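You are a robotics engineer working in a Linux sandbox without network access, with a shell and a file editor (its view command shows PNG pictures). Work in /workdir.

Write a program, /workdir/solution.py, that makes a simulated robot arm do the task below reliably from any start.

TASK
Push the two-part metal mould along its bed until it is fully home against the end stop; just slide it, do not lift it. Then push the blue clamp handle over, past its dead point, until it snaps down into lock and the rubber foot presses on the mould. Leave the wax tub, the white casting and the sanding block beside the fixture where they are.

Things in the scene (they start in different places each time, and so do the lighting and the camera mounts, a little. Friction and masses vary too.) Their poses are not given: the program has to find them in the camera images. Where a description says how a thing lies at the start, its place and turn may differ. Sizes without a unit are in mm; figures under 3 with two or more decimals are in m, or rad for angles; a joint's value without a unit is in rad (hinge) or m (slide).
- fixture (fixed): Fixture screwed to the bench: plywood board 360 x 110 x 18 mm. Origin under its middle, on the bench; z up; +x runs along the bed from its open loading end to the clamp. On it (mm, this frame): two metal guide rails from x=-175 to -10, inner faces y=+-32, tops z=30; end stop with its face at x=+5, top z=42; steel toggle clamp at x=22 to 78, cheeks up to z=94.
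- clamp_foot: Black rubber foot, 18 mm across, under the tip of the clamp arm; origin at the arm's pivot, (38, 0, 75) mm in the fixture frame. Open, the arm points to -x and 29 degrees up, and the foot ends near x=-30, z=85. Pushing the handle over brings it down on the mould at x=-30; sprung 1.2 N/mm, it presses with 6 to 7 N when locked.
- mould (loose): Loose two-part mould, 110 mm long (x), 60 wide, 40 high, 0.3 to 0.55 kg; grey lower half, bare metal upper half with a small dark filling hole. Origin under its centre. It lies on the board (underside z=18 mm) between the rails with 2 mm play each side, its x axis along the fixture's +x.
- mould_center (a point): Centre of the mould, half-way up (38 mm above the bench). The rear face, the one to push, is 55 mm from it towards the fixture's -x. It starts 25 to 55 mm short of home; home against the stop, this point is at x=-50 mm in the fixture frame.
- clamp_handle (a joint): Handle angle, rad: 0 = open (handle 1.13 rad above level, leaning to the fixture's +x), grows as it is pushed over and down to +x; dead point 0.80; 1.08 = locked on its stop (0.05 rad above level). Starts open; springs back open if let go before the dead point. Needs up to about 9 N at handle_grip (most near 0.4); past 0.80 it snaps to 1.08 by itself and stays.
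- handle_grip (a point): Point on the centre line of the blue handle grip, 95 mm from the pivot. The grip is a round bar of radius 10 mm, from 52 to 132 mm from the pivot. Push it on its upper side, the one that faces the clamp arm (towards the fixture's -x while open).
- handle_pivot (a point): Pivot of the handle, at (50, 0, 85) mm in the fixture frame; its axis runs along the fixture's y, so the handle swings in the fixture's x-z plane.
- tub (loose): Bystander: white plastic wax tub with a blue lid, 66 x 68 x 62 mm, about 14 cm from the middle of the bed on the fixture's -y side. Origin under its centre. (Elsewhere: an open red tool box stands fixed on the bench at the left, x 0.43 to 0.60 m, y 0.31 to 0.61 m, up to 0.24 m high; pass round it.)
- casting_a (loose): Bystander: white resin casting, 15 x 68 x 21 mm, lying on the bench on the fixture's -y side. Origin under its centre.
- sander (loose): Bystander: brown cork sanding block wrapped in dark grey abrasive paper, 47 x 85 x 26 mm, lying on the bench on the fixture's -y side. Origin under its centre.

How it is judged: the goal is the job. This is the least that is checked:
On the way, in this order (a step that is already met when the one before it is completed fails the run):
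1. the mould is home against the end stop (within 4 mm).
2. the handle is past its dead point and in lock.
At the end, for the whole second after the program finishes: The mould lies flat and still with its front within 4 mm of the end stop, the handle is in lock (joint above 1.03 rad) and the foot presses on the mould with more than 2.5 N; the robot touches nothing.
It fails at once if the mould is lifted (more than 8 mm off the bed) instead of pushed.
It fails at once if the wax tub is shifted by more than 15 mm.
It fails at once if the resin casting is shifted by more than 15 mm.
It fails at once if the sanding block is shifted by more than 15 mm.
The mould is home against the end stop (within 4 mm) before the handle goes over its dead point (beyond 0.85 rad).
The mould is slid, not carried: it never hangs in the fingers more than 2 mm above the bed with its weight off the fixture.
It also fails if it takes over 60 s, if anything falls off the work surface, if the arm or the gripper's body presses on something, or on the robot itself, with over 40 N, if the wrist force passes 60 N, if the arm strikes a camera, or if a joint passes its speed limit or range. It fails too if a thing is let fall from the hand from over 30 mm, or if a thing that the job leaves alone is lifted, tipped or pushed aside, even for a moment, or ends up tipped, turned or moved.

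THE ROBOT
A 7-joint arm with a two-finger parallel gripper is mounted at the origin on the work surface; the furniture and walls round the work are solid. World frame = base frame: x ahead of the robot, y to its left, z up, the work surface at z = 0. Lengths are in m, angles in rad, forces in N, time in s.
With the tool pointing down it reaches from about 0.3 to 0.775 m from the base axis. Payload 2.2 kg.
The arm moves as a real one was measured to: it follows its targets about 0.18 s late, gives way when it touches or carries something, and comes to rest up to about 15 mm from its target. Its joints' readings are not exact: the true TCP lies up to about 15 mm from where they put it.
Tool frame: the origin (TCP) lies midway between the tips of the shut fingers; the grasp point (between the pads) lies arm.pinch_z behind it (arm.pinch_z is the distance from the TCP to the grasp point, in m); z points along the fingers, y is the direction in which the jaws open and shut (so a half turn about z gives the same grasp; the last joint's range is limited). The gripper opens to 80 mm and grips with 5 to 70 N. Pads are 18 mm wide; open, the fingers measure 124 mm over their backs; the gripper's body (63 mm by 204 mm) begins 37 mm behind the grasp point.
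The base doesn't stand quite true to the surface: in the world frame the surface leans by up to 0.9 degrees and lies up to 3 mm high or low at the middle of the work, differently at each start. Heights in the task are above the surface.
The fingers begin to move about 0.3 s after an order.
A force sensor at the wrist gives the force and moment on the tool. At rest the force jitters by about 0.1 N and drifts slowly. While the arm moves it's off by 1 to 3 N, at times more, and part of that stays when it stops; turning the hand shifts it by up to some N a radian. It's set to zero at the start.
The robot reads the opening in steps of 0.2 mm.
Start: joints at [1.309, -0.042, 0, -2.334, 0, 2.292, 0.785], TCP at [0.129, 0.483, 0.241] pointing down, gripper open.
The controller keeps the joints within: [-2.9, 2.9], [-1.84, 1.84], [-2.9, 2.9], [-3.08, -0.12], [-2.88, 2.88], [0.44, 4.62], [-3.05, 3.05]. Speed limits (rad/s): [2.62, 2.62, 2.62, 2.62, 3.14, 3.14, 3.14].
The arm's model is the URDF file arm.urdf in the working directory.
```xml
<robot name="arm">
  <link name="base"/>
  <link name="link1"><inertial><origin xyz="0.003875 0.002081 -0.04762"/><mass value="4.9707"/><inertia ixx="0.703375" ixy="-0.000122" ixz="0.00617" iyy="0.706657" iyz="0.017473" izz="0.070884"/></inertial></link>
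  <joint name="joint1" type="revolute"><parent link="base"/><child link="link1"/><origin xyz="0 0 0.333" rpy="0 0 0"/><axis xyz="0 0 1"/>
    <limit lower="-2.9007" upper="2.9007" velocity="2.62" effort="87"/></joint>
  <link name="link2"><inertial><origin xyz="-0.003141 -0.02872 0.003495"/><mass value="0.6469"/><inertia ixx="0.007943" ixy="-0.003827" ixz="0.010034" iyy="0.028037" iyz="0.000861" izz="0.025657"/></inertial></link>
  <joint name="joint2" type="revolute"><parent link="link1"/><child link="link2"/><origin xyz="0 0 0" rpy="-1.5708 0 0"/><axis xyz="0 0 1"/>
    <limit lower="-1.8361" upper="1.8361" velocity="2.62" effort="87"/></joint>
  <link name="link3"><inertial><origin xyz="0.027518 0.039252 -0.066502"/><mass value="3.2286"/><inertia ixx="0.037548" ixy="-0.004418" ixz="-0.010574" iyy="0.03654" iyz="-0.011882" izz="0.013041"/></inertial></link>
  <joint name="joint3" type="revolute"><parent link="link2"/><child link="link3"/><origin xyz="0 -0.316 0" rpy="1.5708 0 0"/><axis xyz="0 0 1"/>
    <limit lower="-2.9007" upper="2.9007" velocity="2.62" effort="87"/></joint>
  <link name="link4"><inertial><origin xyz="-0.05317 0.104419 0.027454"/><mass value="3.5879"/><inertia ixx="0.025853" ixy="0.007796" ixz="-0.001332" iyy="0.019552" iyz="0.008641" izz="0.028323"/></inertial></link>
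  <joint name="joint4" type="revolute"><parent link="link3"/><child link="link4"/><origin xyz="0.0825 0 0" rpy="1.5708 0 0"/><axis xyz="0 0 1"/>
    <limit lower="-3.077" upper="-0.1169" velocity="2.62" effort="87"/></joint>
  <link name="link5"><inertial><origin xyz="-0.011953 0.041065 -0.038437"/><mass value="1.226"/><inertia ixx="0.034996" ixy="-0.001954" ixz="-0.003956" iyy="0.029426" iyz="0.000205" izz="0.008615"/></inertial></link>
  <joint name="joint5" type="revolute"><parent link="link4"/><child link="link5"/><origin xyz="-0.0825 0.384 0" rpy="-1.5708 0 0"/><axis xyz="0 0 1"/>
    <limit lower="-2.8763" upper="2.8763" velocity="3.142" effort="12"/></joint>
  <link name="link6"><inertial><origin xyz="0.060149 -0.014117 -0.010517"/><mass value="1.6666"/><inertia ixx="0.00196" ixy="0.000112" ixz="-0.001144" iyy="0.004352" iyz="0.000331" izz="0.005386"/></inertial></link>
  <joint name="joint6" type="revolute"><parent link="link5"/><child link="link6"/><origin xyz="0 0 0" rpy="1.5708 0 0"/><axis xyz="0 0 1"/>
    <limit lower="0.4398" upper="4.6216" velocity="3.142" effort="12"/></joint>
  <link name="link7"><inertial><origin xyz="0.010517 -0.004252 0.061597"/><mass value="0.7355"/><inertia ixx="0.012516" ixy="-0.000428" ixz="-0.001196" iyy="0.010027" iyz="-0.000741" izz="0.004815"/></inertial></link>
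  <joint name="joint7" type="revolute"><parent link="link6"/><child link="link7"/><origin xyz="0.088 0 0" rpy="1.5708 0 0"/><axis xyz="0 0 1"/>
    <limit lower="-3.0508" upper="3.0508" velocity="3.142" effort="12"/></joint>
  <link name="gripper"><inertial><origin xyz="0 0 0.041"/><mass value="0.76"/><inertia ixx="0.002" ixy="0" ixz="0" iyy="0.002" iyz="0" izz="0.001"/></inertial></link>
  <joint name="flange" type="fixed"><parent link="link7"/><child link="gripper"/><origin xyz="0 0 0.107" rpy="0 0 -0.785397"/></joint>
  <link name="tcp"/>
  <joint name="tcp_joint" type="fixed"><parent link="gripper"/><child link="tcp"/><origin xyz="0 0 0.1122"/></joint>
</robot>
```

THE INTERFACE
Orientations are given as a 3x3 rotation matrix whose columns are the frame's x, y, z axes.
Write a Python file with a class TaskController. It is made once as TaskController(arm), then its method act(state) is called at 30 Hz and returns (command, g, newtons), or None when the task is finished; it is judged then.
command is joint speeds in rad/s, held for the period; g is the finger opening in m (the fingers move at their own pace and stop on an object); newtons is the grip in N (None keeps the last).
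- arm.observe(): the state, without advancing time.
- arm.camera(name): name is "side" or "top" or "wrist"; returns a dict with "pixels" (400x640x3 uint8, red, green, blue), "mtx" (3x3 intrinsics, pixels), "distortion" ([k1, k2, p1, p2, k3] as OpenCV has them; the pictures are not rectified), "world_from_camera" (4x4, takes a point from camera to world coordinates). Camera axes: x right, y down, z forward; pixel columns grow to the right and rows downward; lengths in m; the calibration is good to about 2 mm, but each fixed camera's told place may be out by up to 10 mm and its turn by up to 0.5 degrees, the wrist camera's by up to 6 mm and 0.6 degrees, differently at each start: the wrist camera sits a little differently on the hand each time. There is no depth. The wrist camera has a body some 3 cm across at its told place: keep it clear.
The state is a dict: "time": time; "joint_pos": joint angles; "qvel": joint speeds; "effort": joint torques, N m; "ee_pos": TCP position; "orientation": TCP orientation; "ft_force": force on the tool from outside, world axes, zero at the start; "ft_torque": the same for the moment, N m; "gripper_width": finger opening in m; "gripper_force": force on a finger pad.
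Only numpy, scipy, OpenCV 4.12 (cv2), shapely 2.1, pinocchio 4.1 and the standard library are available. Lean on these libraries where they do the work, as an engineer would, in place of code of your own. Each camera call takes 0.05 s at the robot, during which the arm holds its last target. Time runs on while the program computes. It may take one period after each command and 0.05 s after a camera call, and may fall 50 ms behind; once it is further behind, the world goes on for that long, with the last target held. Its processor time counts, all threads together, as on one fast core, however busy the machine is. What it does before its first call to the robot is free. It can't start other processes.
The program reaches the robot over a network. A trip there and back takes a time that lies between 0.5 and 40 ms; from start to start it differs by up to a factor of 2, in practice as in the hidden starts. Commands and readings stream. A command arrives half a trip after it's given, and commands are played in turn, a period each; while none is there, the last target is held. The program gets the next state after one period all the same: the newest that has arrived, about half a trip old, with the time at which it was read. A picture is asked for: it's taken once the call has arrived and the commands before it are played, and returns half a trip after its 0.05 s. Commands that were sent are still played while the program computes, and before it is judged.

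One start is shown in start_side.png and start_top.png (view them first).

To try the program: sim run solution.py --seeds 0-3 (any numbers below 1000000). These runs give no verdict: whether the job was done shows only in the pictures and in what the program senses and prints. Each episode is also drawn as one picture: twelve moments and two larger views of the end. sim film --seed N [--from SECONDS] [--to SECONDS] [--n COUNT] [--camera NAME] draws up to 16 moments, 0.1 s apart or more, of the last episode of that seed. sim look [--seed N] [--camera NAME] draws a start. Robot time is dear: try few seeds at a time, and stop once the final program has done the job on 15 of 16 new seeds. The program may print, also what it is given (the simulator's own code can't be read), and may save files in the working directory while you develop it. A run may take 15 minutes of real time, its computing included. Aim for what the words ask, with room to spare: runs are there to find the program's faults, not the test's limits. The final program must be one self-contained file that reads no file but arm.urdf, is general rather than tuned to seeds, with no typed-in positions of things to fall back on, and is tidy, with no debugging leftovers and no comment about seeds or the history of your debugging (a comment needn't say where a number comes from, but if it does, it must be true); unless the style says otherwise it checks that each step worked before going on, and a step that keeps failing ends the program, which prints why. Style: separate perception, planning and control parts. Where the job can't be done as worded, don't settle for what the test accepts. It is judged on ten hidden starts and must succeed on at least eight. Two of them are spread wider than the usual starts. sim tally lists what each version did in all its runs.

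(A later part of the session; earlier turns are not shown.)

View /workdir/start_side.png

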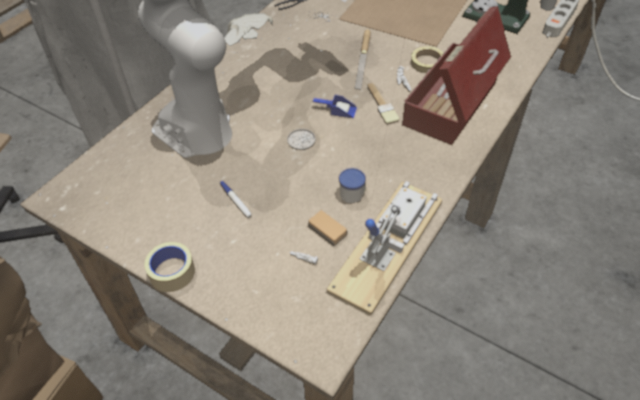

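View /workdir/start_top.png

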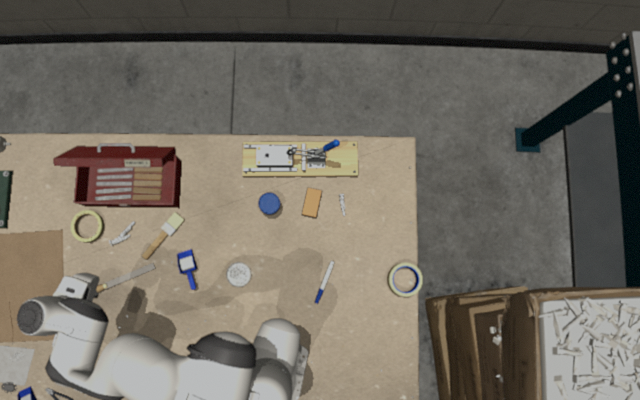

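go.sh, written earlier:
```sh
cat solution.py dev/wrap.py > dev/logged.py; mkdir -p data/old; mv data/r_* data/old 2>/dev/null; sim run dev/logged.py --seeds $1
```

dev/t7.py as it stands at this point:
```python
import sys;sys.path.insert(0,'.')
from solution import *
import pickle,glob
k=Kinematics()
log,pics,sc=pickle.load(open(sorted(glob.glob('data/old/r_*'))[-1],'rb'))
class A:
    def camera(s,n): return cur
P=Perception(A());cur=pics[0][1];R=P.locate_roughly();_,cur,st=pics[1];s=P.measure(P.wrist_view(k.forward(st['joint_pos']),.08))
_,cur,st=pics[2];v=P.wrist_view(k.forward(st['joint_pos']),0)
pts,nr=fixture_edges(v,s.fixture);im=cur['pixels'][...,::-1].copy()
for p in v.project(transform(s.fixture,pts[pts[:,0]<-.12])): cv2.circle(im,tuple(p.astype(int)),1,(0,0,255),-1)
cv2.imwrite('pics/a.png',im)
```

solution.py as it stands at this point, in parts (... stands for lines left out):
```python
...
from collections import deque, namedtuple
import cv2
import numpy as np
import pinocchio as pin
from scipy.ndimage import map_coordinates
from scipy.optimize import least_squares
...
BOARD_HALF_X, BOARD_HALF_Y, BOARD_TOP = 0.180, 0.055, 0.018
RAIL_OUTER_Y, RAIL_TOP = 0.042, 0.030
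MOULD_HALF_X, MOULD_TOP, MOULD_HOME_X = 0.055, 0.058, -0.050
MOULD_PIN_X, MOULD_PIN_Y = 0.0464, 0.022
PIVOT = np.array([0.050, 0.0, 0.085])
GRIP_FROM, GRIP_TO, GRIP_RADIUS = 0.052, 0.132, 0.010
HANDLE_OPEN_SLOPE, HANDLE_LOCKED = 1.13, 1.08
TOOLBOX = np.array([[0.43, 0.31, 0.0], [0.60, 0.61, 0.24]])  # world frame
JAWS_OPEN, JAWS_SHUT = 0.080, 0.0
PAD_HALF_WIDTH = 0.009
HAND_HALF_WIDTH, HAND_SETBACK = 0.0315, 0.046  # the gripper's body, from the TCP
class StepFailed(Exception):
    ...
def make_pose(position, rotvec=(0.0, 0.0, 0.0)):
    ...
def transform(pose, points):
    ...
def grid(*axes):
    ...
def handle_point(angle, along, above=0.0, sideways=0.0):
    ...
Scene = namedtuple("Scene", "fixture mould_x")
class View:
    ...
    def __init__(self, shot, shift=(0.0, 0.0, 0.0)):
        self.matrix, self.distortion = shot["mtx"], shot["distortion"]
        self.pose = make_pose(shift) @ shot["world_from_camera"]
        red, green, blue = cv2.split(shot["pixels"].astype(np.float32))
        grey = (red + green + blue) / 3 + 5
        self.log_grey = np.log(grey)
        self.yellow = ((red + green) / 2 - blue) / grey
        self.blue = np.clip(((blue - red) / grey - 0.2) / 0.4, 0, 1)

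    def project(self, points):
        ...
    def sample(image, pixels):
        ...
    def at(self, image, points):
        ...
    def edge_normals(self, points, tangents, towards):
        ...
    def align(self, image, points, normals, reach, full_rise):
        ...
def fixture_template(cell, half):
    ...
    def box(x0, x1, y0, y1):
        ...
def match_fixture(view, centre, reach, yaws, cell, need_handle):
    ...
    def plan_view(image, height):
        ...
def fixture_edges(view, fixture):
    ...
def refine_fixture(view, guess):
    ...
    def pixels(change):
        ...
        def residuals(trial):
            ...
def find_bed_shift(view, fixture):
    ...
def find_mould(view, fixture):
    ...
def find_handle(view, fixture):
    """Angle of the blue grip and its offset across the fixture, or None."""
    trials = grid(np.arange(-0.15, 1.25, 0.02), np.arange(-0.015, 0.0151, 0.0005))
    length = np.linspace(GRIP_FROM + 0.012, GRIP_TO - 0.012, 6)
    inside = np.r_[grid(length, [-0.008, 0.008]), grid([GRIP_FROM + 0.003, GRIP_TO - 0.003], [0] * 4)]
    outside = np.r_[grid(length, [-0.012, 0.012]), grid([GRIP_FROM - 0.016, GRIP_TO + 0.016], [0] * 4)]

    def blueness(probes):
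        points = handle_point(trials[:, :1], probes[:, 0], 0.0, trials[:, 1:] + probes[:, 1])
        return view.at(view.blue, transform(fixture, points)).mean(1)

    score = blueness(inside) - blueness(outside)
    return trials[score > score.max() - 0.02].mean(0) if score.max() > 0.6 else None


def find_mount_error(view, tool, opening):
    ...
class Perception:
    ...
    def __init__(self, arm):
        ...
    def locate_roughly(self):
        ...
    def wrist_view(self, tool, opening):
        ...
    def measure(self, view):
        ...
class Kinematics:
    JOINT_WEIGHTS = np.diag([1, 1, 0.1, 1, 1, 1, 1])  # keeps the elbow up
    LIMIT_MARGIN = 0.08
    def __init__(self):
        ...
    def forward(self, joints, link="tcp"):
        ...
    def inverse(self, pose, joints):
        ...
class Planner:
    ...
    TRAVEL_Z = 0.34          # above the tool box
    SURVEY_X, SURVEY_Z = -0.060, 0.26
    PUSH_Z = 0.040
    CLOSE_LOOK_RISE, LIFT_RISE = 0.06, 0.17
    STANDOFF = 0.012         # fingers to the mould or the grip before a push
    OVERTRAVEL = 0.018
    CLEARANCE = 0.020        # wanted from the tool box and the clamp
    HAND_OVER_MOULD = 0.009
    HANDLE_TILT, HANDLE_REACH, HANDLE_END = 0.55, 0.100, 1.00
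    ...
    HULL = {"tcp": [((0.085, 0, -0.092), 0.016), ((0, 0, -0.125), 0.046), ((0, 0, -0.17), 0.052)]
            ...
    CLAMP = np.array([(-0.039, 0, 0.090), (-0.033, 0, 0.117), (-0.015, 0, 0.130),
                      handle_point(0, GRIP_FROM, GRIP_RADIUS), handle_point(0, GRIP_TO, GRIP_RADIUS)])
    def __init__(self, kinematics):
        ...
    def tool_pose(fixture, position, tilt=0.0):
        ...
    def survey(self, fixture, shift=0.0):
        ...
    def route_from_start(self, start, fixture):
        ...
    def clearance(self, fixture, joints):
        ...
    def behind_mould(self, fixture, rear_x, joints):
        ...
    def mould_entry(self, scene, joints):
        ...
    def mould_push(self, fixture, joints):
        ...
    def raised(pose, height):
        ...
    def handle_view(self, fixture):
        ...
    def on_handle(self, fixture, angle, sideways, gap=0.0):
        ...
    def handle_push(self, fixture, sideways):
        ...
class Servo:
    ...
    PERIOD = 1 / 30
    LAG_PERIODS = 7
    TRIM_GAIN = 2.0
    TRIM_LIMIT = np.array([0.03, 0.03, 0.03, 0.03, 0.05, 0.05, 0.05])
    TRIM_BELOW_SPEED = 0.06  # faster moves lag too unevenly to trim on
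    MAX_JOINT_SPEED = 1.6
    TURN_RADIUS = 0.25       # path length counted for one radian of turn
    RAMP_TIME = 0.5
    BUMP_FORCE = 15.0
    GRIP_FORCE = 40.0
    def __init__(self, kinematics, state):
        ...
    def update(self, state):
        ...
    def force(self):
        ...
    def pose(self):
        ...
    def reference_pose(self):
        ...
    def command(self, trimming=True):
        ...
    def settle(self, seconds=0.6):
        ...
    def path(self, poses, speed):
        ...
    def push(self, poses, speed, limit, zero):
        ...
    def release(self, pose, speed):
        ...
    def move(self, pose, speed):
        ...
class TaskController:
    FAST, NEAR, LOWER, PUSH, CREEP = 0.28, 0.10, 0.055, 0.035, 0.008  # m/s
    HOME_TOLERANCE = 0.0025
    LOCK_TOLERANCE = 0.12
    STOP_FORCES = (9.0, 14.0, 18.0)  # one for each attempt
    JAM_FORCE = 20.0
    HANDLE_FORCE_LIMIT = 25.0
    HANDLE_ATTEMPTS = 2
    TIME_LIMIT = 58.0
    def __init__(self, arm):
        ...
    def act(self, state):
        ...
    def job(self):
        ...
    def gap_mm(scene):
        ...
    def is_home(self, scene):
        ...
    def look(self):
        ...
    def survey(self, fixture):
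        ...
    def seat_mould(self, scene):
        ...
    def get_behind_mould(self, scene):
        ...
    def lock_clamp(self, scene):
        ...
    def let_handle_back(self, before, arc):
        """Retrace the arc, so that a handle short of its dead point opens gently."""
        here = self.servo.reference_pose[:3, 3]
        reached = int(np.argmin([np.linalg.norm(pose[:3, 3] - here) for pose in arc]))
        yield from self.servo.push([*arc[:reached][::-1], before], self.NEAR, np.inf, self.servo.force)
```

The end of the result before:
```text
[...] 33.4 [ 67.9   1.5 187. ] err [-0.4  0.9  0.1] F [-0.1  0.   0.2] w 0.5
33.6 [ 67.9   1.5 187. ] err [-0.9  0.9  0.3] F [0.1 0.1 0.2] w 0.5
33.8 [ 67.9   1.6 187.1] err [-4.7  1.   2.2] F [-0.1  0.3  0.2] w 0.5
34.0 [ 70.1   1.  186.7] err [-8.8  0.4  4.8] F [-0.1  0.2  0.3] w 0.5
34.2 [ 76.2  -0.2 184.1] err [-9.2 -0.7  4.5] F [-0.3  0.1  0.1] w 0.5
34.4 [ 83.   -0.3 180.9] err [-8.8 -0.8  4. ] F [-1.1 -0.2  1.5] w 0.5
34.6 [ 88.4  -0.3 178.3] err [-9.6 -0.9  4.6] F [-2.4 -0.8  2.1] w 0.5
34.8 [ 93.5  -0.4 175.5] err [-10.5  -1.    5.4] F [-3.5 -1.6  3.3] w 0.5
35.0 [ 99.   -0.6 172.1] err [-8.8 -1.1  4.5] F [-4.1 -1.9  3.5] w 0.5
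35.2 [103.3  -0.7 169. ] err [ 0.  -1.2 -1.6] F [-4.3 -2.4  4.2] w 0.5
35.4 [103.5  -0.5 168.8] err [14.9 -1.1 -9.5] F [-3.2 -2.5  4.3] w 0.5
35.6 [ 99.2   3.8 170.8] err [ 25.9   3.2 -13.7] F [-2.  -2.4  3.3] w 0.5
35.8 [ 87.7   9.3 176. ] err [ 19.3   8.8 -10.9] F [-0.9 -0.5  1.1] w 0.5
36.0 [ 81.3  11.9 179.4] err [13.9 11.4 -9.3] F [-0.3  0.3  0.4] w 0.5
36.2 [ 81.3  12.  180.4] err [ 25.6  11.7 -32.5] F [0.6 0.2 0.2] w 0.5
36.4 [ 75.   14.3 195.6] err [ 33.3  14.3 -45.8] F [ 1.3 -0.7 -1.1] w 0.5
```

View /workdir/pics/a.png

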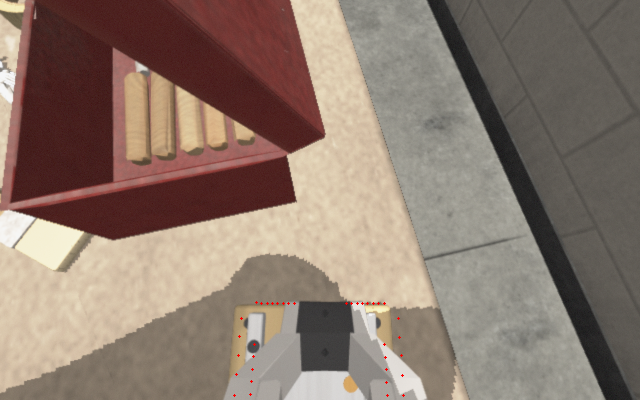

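```bash
cd /workdir; sed -i 's/before\], self.NEAR, np.inf/before], self.LOWER, np.inf/; s/\bLOWER\b/SLOW/g' solution.py; python -m pyflakes solution.py 2>/dev/null; awk 'length>110' solution.py; sed -n '/^class TaskController/,$p' solution.py | head -30; sim run solution.py --seeds 100-107 | grep -v "printed\|drawn"
```

```text
    wood, bench = (np.median(view.at(smooth, transform(guess, spots))) for spots in (bare_board, beside_board))
            raise StepFailed(f"the clamp is locked, but the mould is {self.gap_mm(scene):.1f} mm from the stop")
class TaskController:
    FAST, NEAR, SLOW, PUSH, CREEP = 0.28, 0.10, 0.055, 0.035, 0.008  # m/s
    HOME_TOLERANCE = 0.0025
    LOCK_TOLERANCE = 0.12
    STOP_FORCES = (9.0, 14.0, 18.0)  # one for each attempt
    JAM_FORCE = 20.0
    HANDLE_FORCE_LIMIT = 25.0
    HANDLE_ATTEMPTS = 2
    TIME_LIMIT = 58.0

    def __init__(self, arm):
        self.kinematics = Kinematics()
        self.perception = Perception(arm)
        self.planner = Planner(self.kinematics)
        self.servo = None
        self.steps = self.job()

    def act(self, state):
        if self.servo is None:
            self.servo = Servo(self.kinematics, state)
        self.servo.update(state)
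        try:
            if state["time"] > self.TIME_LIMIT:
                raise StepFailed("out of time")
            return next(self.steps, None)
        except StepFailed as reason:
            print(f"Stopped: {reason}.")
            return None

    def job(self):
seed 100: ran (33.07 s, 0.97 s of it while the program computed)
  peaks (forces smoothed over 0.04 s; joint_speed as a share of its limit): {'wrist_N': 10.66, 'joint_speed': 0.33}
    Done: the clamp is locked and the mould is home (gap -0.5 mm).
seed 101: ran (33.52 s, 0.95 s of it while the program computed)
  peaks (forces smoothed over 0.04 s; joint_speed as a share of its limit): {'wrist_N': 10.05, 'joint_speed': 0.44}
    Done: the clamp is locked and the mould is home (gap -1.0 mm).
seed 102: ran (33.41 s, 0.96 s of it while the program computed)
  peaks (forces smoothed over 0.04 s; joint_speed as a share of its limit): {'wrist_N': 9.93, 'joint_speed': 0.44}
    Done: the clamp is locked and the mould is home (gap -0.5 mm).
seed 103: ran (32.6 s, 0.94 s of it while the program computed)
  peaks (forces smoothed over 0.04 s; joint_speed as a share of its limit): {'wrist_N': 10.06, 'joint_speed': 0.49}
    Done: the clamp is locked and the mould is home (gap -1.0 mm).
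seed 104: ran (33.74 s, 0.91 s of it while the program computed)
  peaks (forces smoothed over 0.04 s; joint_speed as a share of its limit): {'wrist_N': 10.16, 'joint_speed': 0.4}
    Done: the clamp is locked and the mould is home (gap -0.5 mm).
seed 105: ran (33.19 s, 0.92 s of it while the program computed)
  peaks (forces smoothed over 0.04 s; joint_speed as a share of its limit): {'wrist_N': 9.95, 'joint_speed': 0.43}
    Done: the clamp is locked and the mould is home (gap -1.0 mm).
seed 106: ran (33.15 s, 0.85 s of it while the program computed)
  peaks (forces smoothed over 0.04 s; joint_speed as a share of its limit): {'wrist_N': 10.28, 'joint_speed': 0.48}
    Done: the clamp is locked and the mould is home (gap -0.5 mm).
seed 107: ran (33.11 s, 0.95 s of it while the program computed)
  peaks (forces smoothed over 0.04 s; joint_speed as a share of its limit): {'wrist_N': 9.71, 'joint_speed': 0.47}
    Done: the clamp is locked and the mould is home (gap -1.0 mm).
8 run
```

```bash
cd /workdir; sim run solution.py --seeds 108-115 | grep -v "printed\|drawn"; python - <<'E'
import cv2,glob,numpy as np
ims=[cv2.imread(sorted(glob.glob(f'pics/film_*_{s}.png'))[-1]) for s in range(100,116)]
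cv2.imwrite('pics/a.png',np.vstack([np.hstack([i[675:,130:430] for i in ims[r:r+6]]+[np.zeros_like(ims[0][675:,:300])]*(6-len(ims[r:r+6]))) for r in (0,6,12)]))
t=[]
for i in ims:
    a,b=i[0:225,0:300],i[450:675,900:1200]
    t.append(cv2.resize(np.hstack([a[70:200,70:220],cv2.convertScaleAbs(cv2.absdiff(a,b),alpha=3)[70:200,70:220]]),None,fx=1.7,fy=1.7))
cv2.imwrite('pics/w.png',np.vstack([np.hstack(t[r:r+4]) for r in range(0,16,4)]))
E
sim tally
```

View /workdir/pics/a.png

View /workdir/pics/w.png

```text
seed 108: ran (33.62 s, 0.97 s of it while the program computed)
  peaks (forces smoothed over 0.04 s; joint_speed as a share of its limit): {'wrist_N': 9.86, 'joint_speed': 0.37}
    Done: the clamp is locked and the mould is home (gap -0.8 mm).
seed 109: ran (34.78 s, 0.94 s of it while the program computed)
  peaks (forces smoothed over 0.04 s; joint_speed as a share of its limit): {'wrist_N': 10.43, 'joint_speed': 0.34}
    Done: the clamp is locked and the mould is home (gap -0.3 mm).
seed 110: ran (33.69 s, 0.96 s of it while the program computed)
  peaks (forces smoothed over 0.04 s; joint_speed as a share of its limit): {'wrist_N': 9.98, 'joint_speed': 0.41}
    Done: the clamp is locked and the mould is home (gap -1.0 mm).
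seed 111: ran (44.76 s, 0.94 s of it while the program computed)
  peaks (forces smoothed over 0.04 s; joint_speed as a share of its limit): {'wrist_N': 9.99, 'joint_speed': 0.45}
    Stopped: the handle does not go into lock.
seed 112: ran (33.57 s, 0.82 s of it while the program computed)
  peaks (forces smoothed over 0.04 s; joint_speed as a share of its limit): {'wrist_N': 10.16, 'joint_speed': 0.36}
    Done: the clamp is locked and the mould is home (gap -0.5 mm).
seed 113: ran (33.33 s, 0.97 s of it while the program computed)
  peaks (forces smoothed over 0.04 s; joint_speed as a share of its limit): {'wrist_N': 9.79, 'joint_speed': 0.48}
    Done: the clamp is locked and the mould is home (gap -0.0 mm).
seed 114: ran (33.32 s, 0.91 s of it while the program computed)
  peaks (forces smoothed over 0.04 s; joint_speed as a share of its limit): {'wrist_N': 10.9, 'joint_speed': 0.5}
    Done: the clamp is locked and the mould is home (gap -0.3 mm).
seed 115: ran (33.64 s, 0.92 s of it while the program computed)
  peaks (forces smoothed over 0.04 s; joint_speed as a share of its limit): {'wrist_N': 10.1, 'joint_speed': 0.47}
    Done: the clamp is locked and the mould is home (gap -1.0 mm).
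8 run
version 1, dev/probe0.py: 8 runs, on seeds 0-7; peak wrist force 0 N, highest fall 0 mm, largest shift of a thing to be left alone 0 mm
version 2, dev/probe1.py: 2 runs, on seeds 2-3; peak wrist force 1 N, highest fall 0 mm, largest shift of a thing to be left alone 0 mm
version 3, dev/logged.py: 1 runs, on seeds 3; peak wrist force 12 N, highest fall 2 mm, largest shift of a thing to be left alone 0 mm
version 4, dev/probe2.py: 30 runs, on seeds 8-37; peak wrist force 0 N, highest fall 0 mm, largest shift of a thing to be left alone 0 mm
version 5, dev/logged.py: 1 runs, on seeds 12; peak wrist force 22 N, highest fall 0 mm, largest shift of a thing to be left alone 0 mm
version 6, dev/logged.py: 4 runs, on seeds 12,24,26,31; peak wrist force 11 N, highest fall 0 mm, largest shift of a thing to be left alone 0 mm
version 7, dev/lean.py: 1 runs, on seeds 12; peak wrist force 11 N, highest fall 0 mm, largest shift of a thing to be left alone 0 mm
version 8, dev/retry.py: 1 runs, on seeds 8; peak wrist force 15 N, highest fall 0 mm, largest shift of a thing to be left alone 0 mm
version 9, solution.py as it stands: 16 runs, on seeds 100-115; peak wrist force 11 N, highest fall 0 mm, largest shift of a thing to be left alone 0 mm
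```

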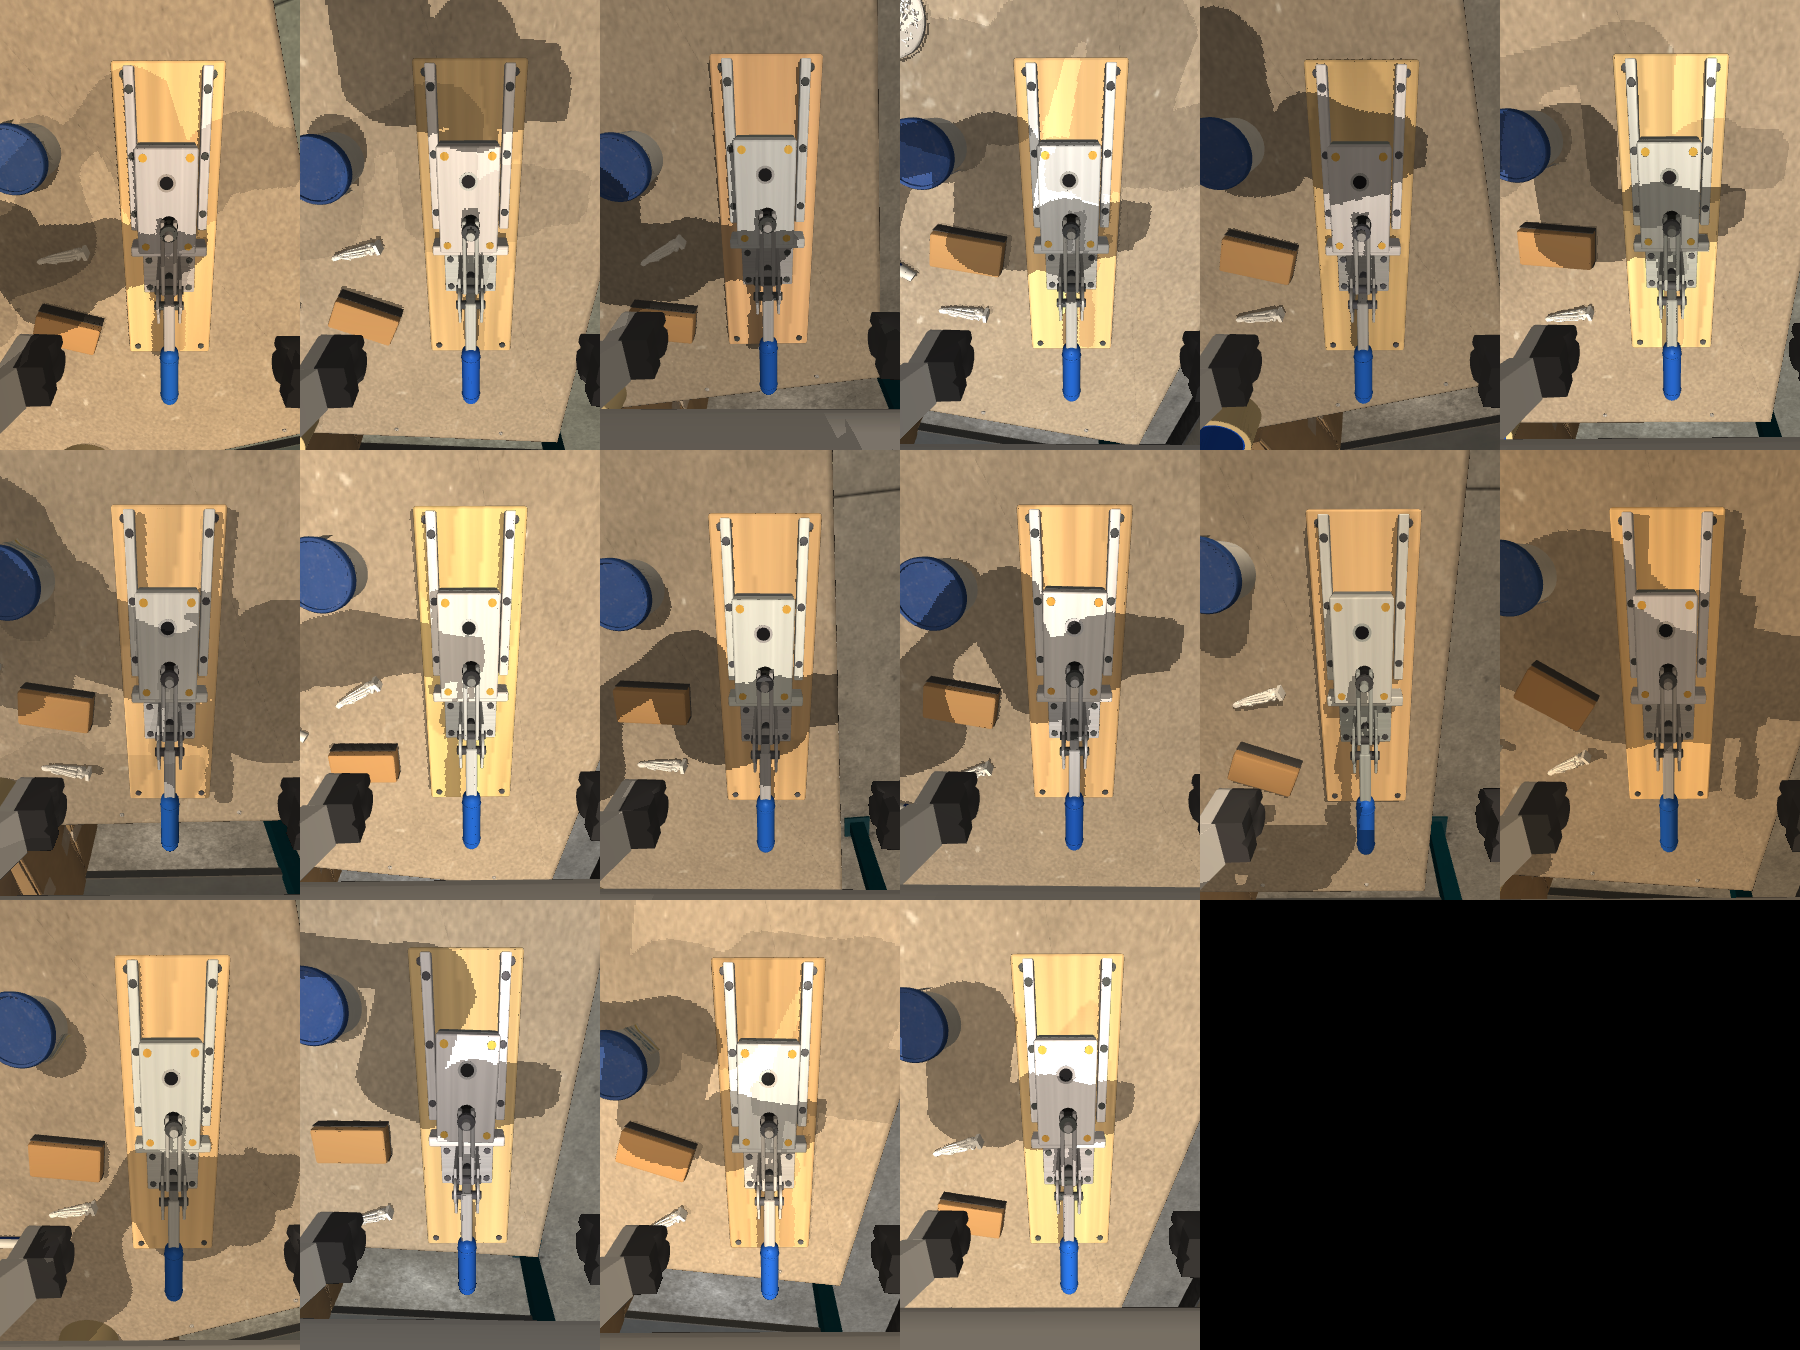

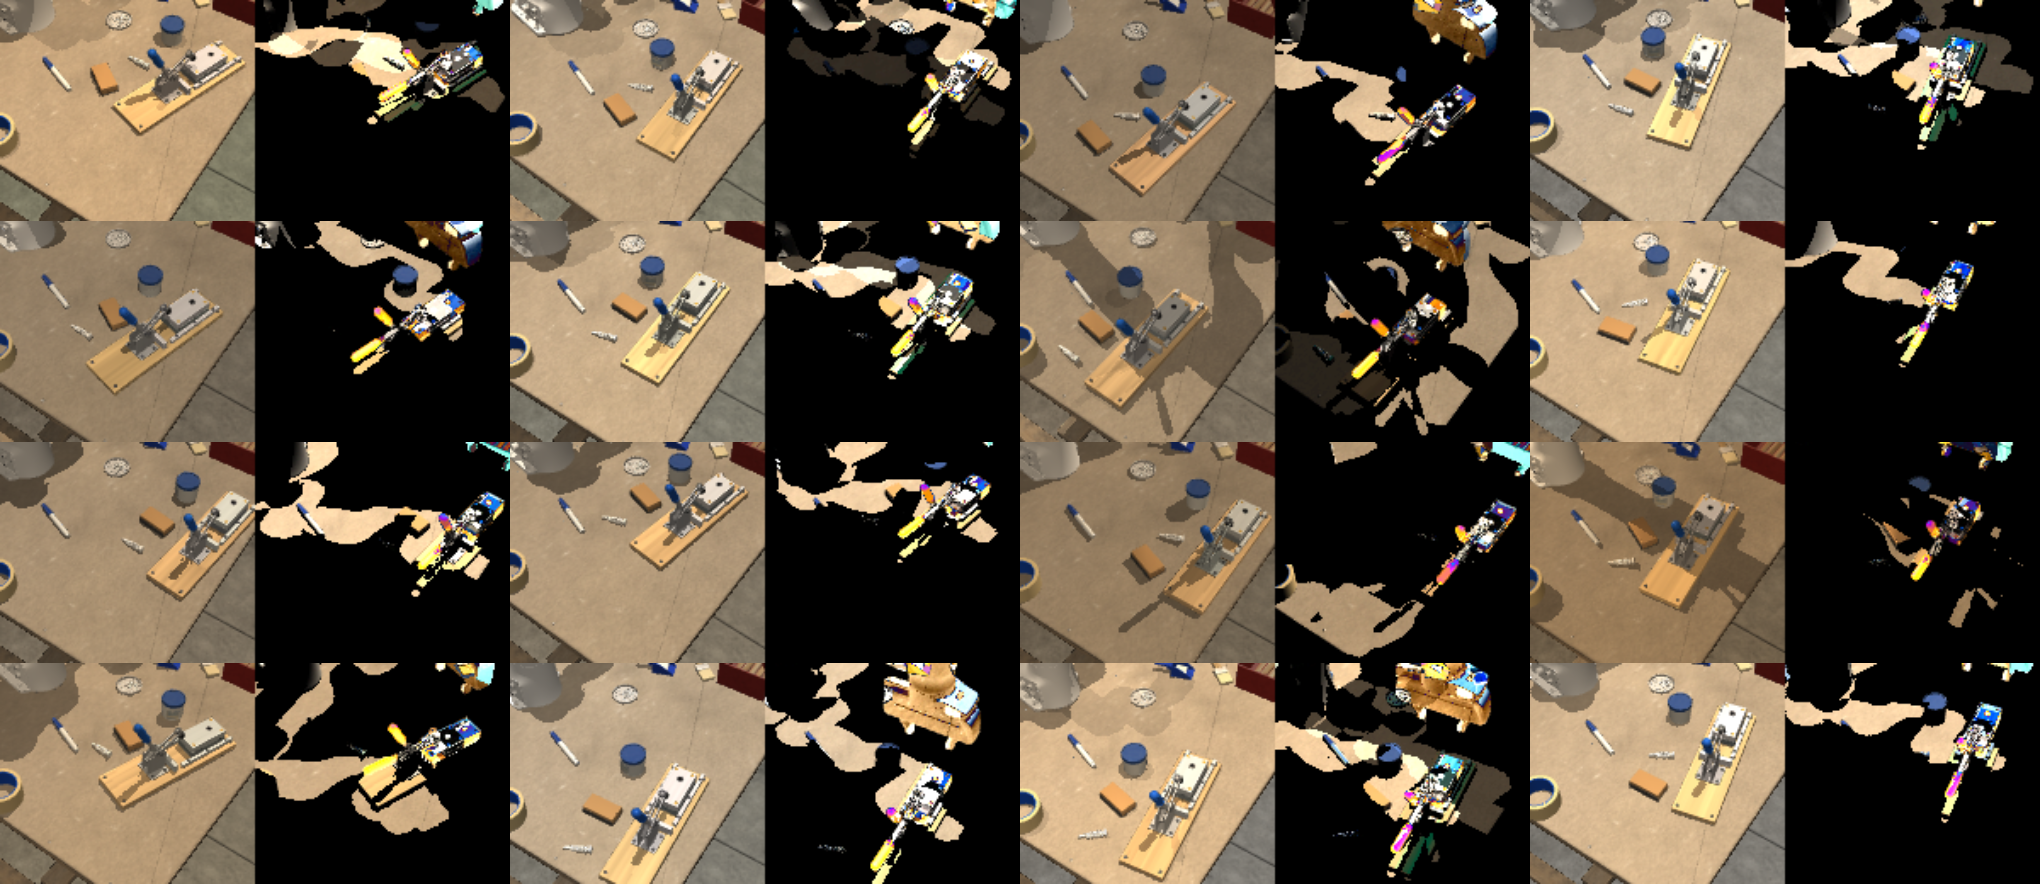

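```bash
cd /workdir; bash dev/go.sh 111; cat > dev/t8.py <<'E'
import sys;sys.path.insert(0,'.')
from solution import *
import pickle,glob
np.set_printoptions(precision=2,suppress=True,linewidth=170)
k=Kinematics()
log,pics,sc=pickle.load(open(sorted(glob.glob('data/r_*'))[-1],'rb'))
class A:
    def camera(s,n): return cur
P=Perception(A());cur=pics[0][1];R=P.locate_roughly();_,cur,st=pics[1];s=P.measure(P.wrist_view(k.forward(st['joint_pos']),.08))
_,cur,st=pics[-1];v=P.wrist_view(k.forward(st['joint_pos']),.08);s=P.measure(v)
r,g,b=cv2.split(cur['pixels'].astype('f4'));raw=(b-r)/((r+g+b)/3+5)
print(v.at(raw,transform(s.fixture,handle_point(1.08,.09,0,np.arange(-.016,.0161,.002)))))
print(v.at(raw,transform(s.fixture,handle_point(1.08,np.arange(.03,.16,.005)))))
t=View(pics[0][1]);r,g,b=cv2.split(pics[0][1]['pixels'].astype('f4'));u=t.project(transform(R,handle_point(0,.092))).astype(int);print('top',((b-r)/((r+g+b)/3+5))[u[1]-4:u[1]+5,u[0]-4:u[0]+5].max())
cv2.imwrite('pics/a.png',cv2.resize(np.hstack([cur['pixels'][280:400,270:390,::-1],cv2.cvtColor((v.blue[280:400,270:390]*255).astype('u1'),8)]),None,fx=6,fy=6,interpolation=0))
E
python dev/t8.py
```

View /workdir/pics/a.png

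```text
seed 111: ran (44.81 s, 0.99 s of it while the program computed)
  peaks (forces smoothed over 0.04 s; joint_speed as a share of its limit): {'wrist_N': 9.99, 'joint_speed': 0.45}
  printed:
      t=6.4 [495.1 -43.2   7.3] [  1.2  -1.4 -82.8] gap 31.5 [ 3.2 -1.6  0.7]
      bed shift [-5.3  0.1  0.7]
      t=19.7 [495.6 -43.    7.1] [  1.4  -1.1 -82.8] gap -0.8 [ 3.2 -1.6  0.7]
      handle 0.06 -1.4
      t=31.5 [495.5 -43.    7.2] [  1.1  -1.3 -82.8] gap -1.0 [ 3.2 -1.6  0.7]
      handle None
      handle 1.10 -2.1
      t=43.4 [495.6 -43.    7.2] [  1.4  -1.3 -82.8] gap -0.8 [ 3.2 -1.6  0.7]
      handle None
    Stopped: the handle does not go into lock.
seed 111 drawn, picture: /workdir/pics/film_65_111.png
1 run
[-0.36 -0.35 -0.34  0.05  0.6   0.65  0.65  0.64  0.61  0.56  0.47  0.36  0.28 -0.05 -0.34 -0.35 -0.35]
[-0.18 -0.17 -0.18 -0.18 -0.18 -0.18  0.1   0.51  0.56  0.59  0.58  0.6   0.61  0.61  0.62  0.61  0.63  0.61  0.63  0.63  0.62  0.62 -0.22 -0.35 -0.34 -0.35]
top 1.409836
```

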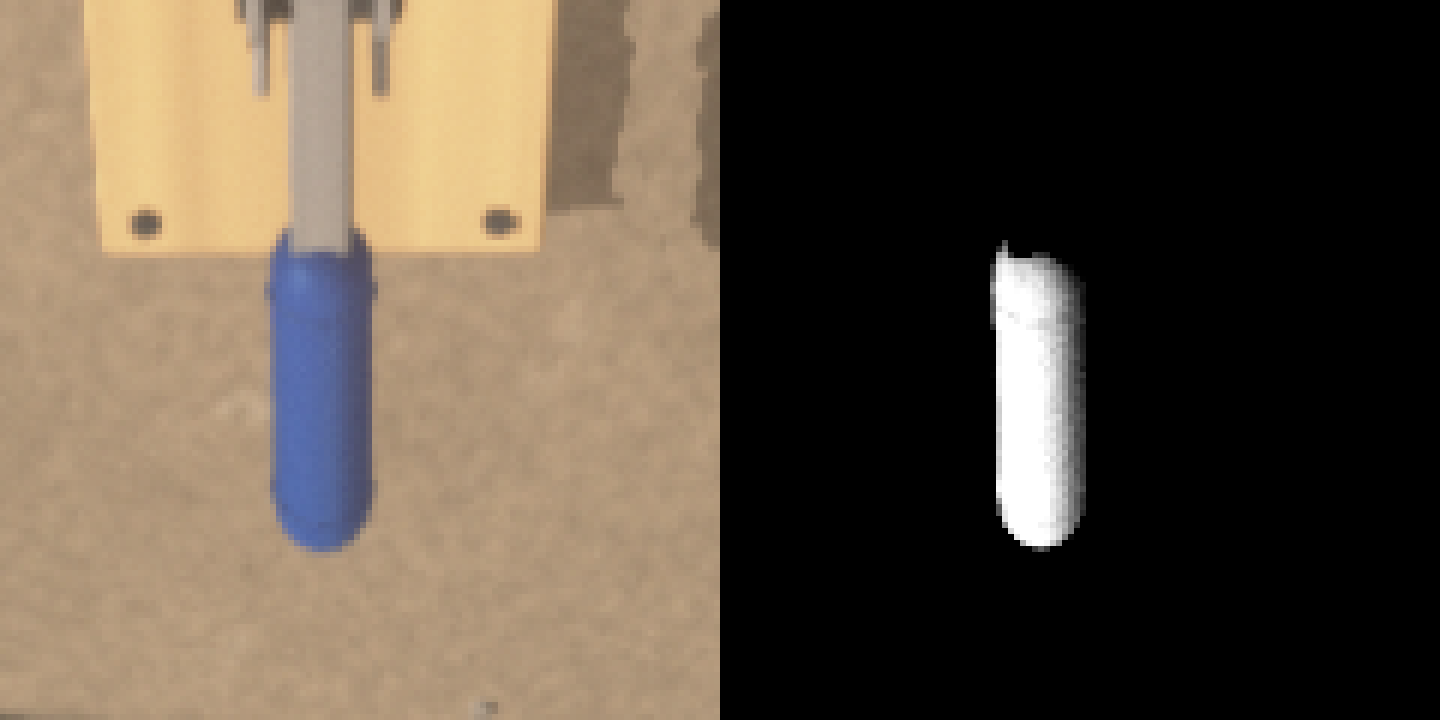

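```bash
cd /workdir; python - <<'E'
s=open('solution.py').read()
def rep(a,b):
    global s
    assert s.count(a)==1,a
    s=s.replace(a,b)
rep("/ grey - 0.2) / 0.4, 0, 1)","/ grey - 0.1) / 0.2, 0, 1)")
rep("grid(length, [-0.008, 0.008]), grid([GRIP_FROM + 0.003, GRIP_TO - 0.003], [0] * 4)]","grid(length, [-0.007, 0.007]), grid([GRIP_FROM + 0.014, GRIP_TO - 0.003], [0] * 4)]")
rep("score.max() > 0.6 else None","score.max() > 0.5 else None")
rep("    wood, bench = (np.median(view.at(smooth, transform(guess, spots))) for spots in (bare_board, beside_board))","    wood, bench = (np.median(view.at(smooth, transform(guess, spots)))\n                   for spots in (bare_board, beside_board))")
rep('f"the clamp is locked, but the mould is {self.gap_mm(scene):.1f} mm from the stop"','f"the locked mould is {self.gap_mm(scene):.1f} mm from the stop"')
open('solution.py','w').write(s)
open('dev/dbg.py','w').write(s.replace("    return trials[score > score.max()","    print(' [%.2f]'%score.max(),end='')\n    return trials[score > score.max()"))
E
cat > dev/t9.py <<'E'
import sys;sys.path.insert(0,'dev')
from dbg import *
import pickle,glob
k=Kinematics()
for f in sorted(glob.glob('data/old/r_*')+glob.glob('data/r_*')):
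    log,pics,sc=pickle.load(open(f,'rb'))
    class A:
        def camera(s,n): return cur
    P=Perception(A());cur=pics[0][1];R=P.locate_roughly()
    for n,cur,st in pics[1:]:
        v=P.wrist_view(k.forward(st['joint_pos']),st['gripper_width'])
        if st['gripper_width']>.07: s=P.measure(v);tag='S'
        elif st['ee_pos'][2]>.2: tag='H'
        else: continue
        h=find_handle(v,s.fixture);print(tag,None if h is None else '%.2f/%.1f'%(h[0],h[1]*1000),end='')
    print()
for f in sorted(glob.glob('data/p0*')):
    d=pickle.load(open(f,'rb'));cur=d['top'];print(Perception(A()).locate_roughly()[:2,3],end='')
E
python dev/t9.py
```

```text
 [0.80]S 0.08/-0.2 [0.80]S 0.08/0.8 [1.00]H -0.03/0.3 [1.00]S 1.07/0.3
 [0.80]S 0.15/0.5 [0.80]S 0.10/1.5 [0.80]S -0.01/-0.1 [1.00]H -0.01/0.6 [1.00]S 1.07/0.6 [1.00]S 1.08/0.3
 [0.80]S 0.07/-1.6 [0.80]S 0.02/-0.5 [1.00]H -0.03/1.4 [1.00]S 1.07/-0.2
 [0.70]S 0.95/-2.3 [0.86]S 0.70/2.0 [1.00]H -0.05/2.4 [1.00]S 1.08/1.1
 [0.50]S None [0.78]S 0.85/0.0 [1.00]H -0.04/0.4 [1.00]S 1.07/0.3
 [0.80]S 0.15/0.5 [0.80]S 0.10/0.0 [1.00]H -0.04/0.1 [1.00]S 1.07/0.4
 [0.80]S 0.15/0.5 [0.80]S 0.10/0.3 [1.00]H -0.04/0.6 [1.00]S 1.07/0.0
 [0.80]S 0.06/0.8 [0.80]S 0.05/1.1 [0.80]S 0.05/-0.3 [1.00]H -0.02/0.6 [0.80]S 0.06/1.1 [1.00]H -0.02/2.0 [1.00]S 1.07/1.0
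 [0.78]S 0.28/-0.2 [0.74]S 0.20/-0.6 [1.00]H -0.04/-0.8 [0.99]S 1.05/-1.3 [1.00]H 1.10/-2.2 [1.00]S 1.05/-0.7
[ 0.488 -0.128][ 0.476 -0.072][ 0.52  -0.076][ 0.536 -0.16 ][ 0.552 -0.032][0.476 0.04 ][ 0.52  -0.056][0.524 0.056]
```

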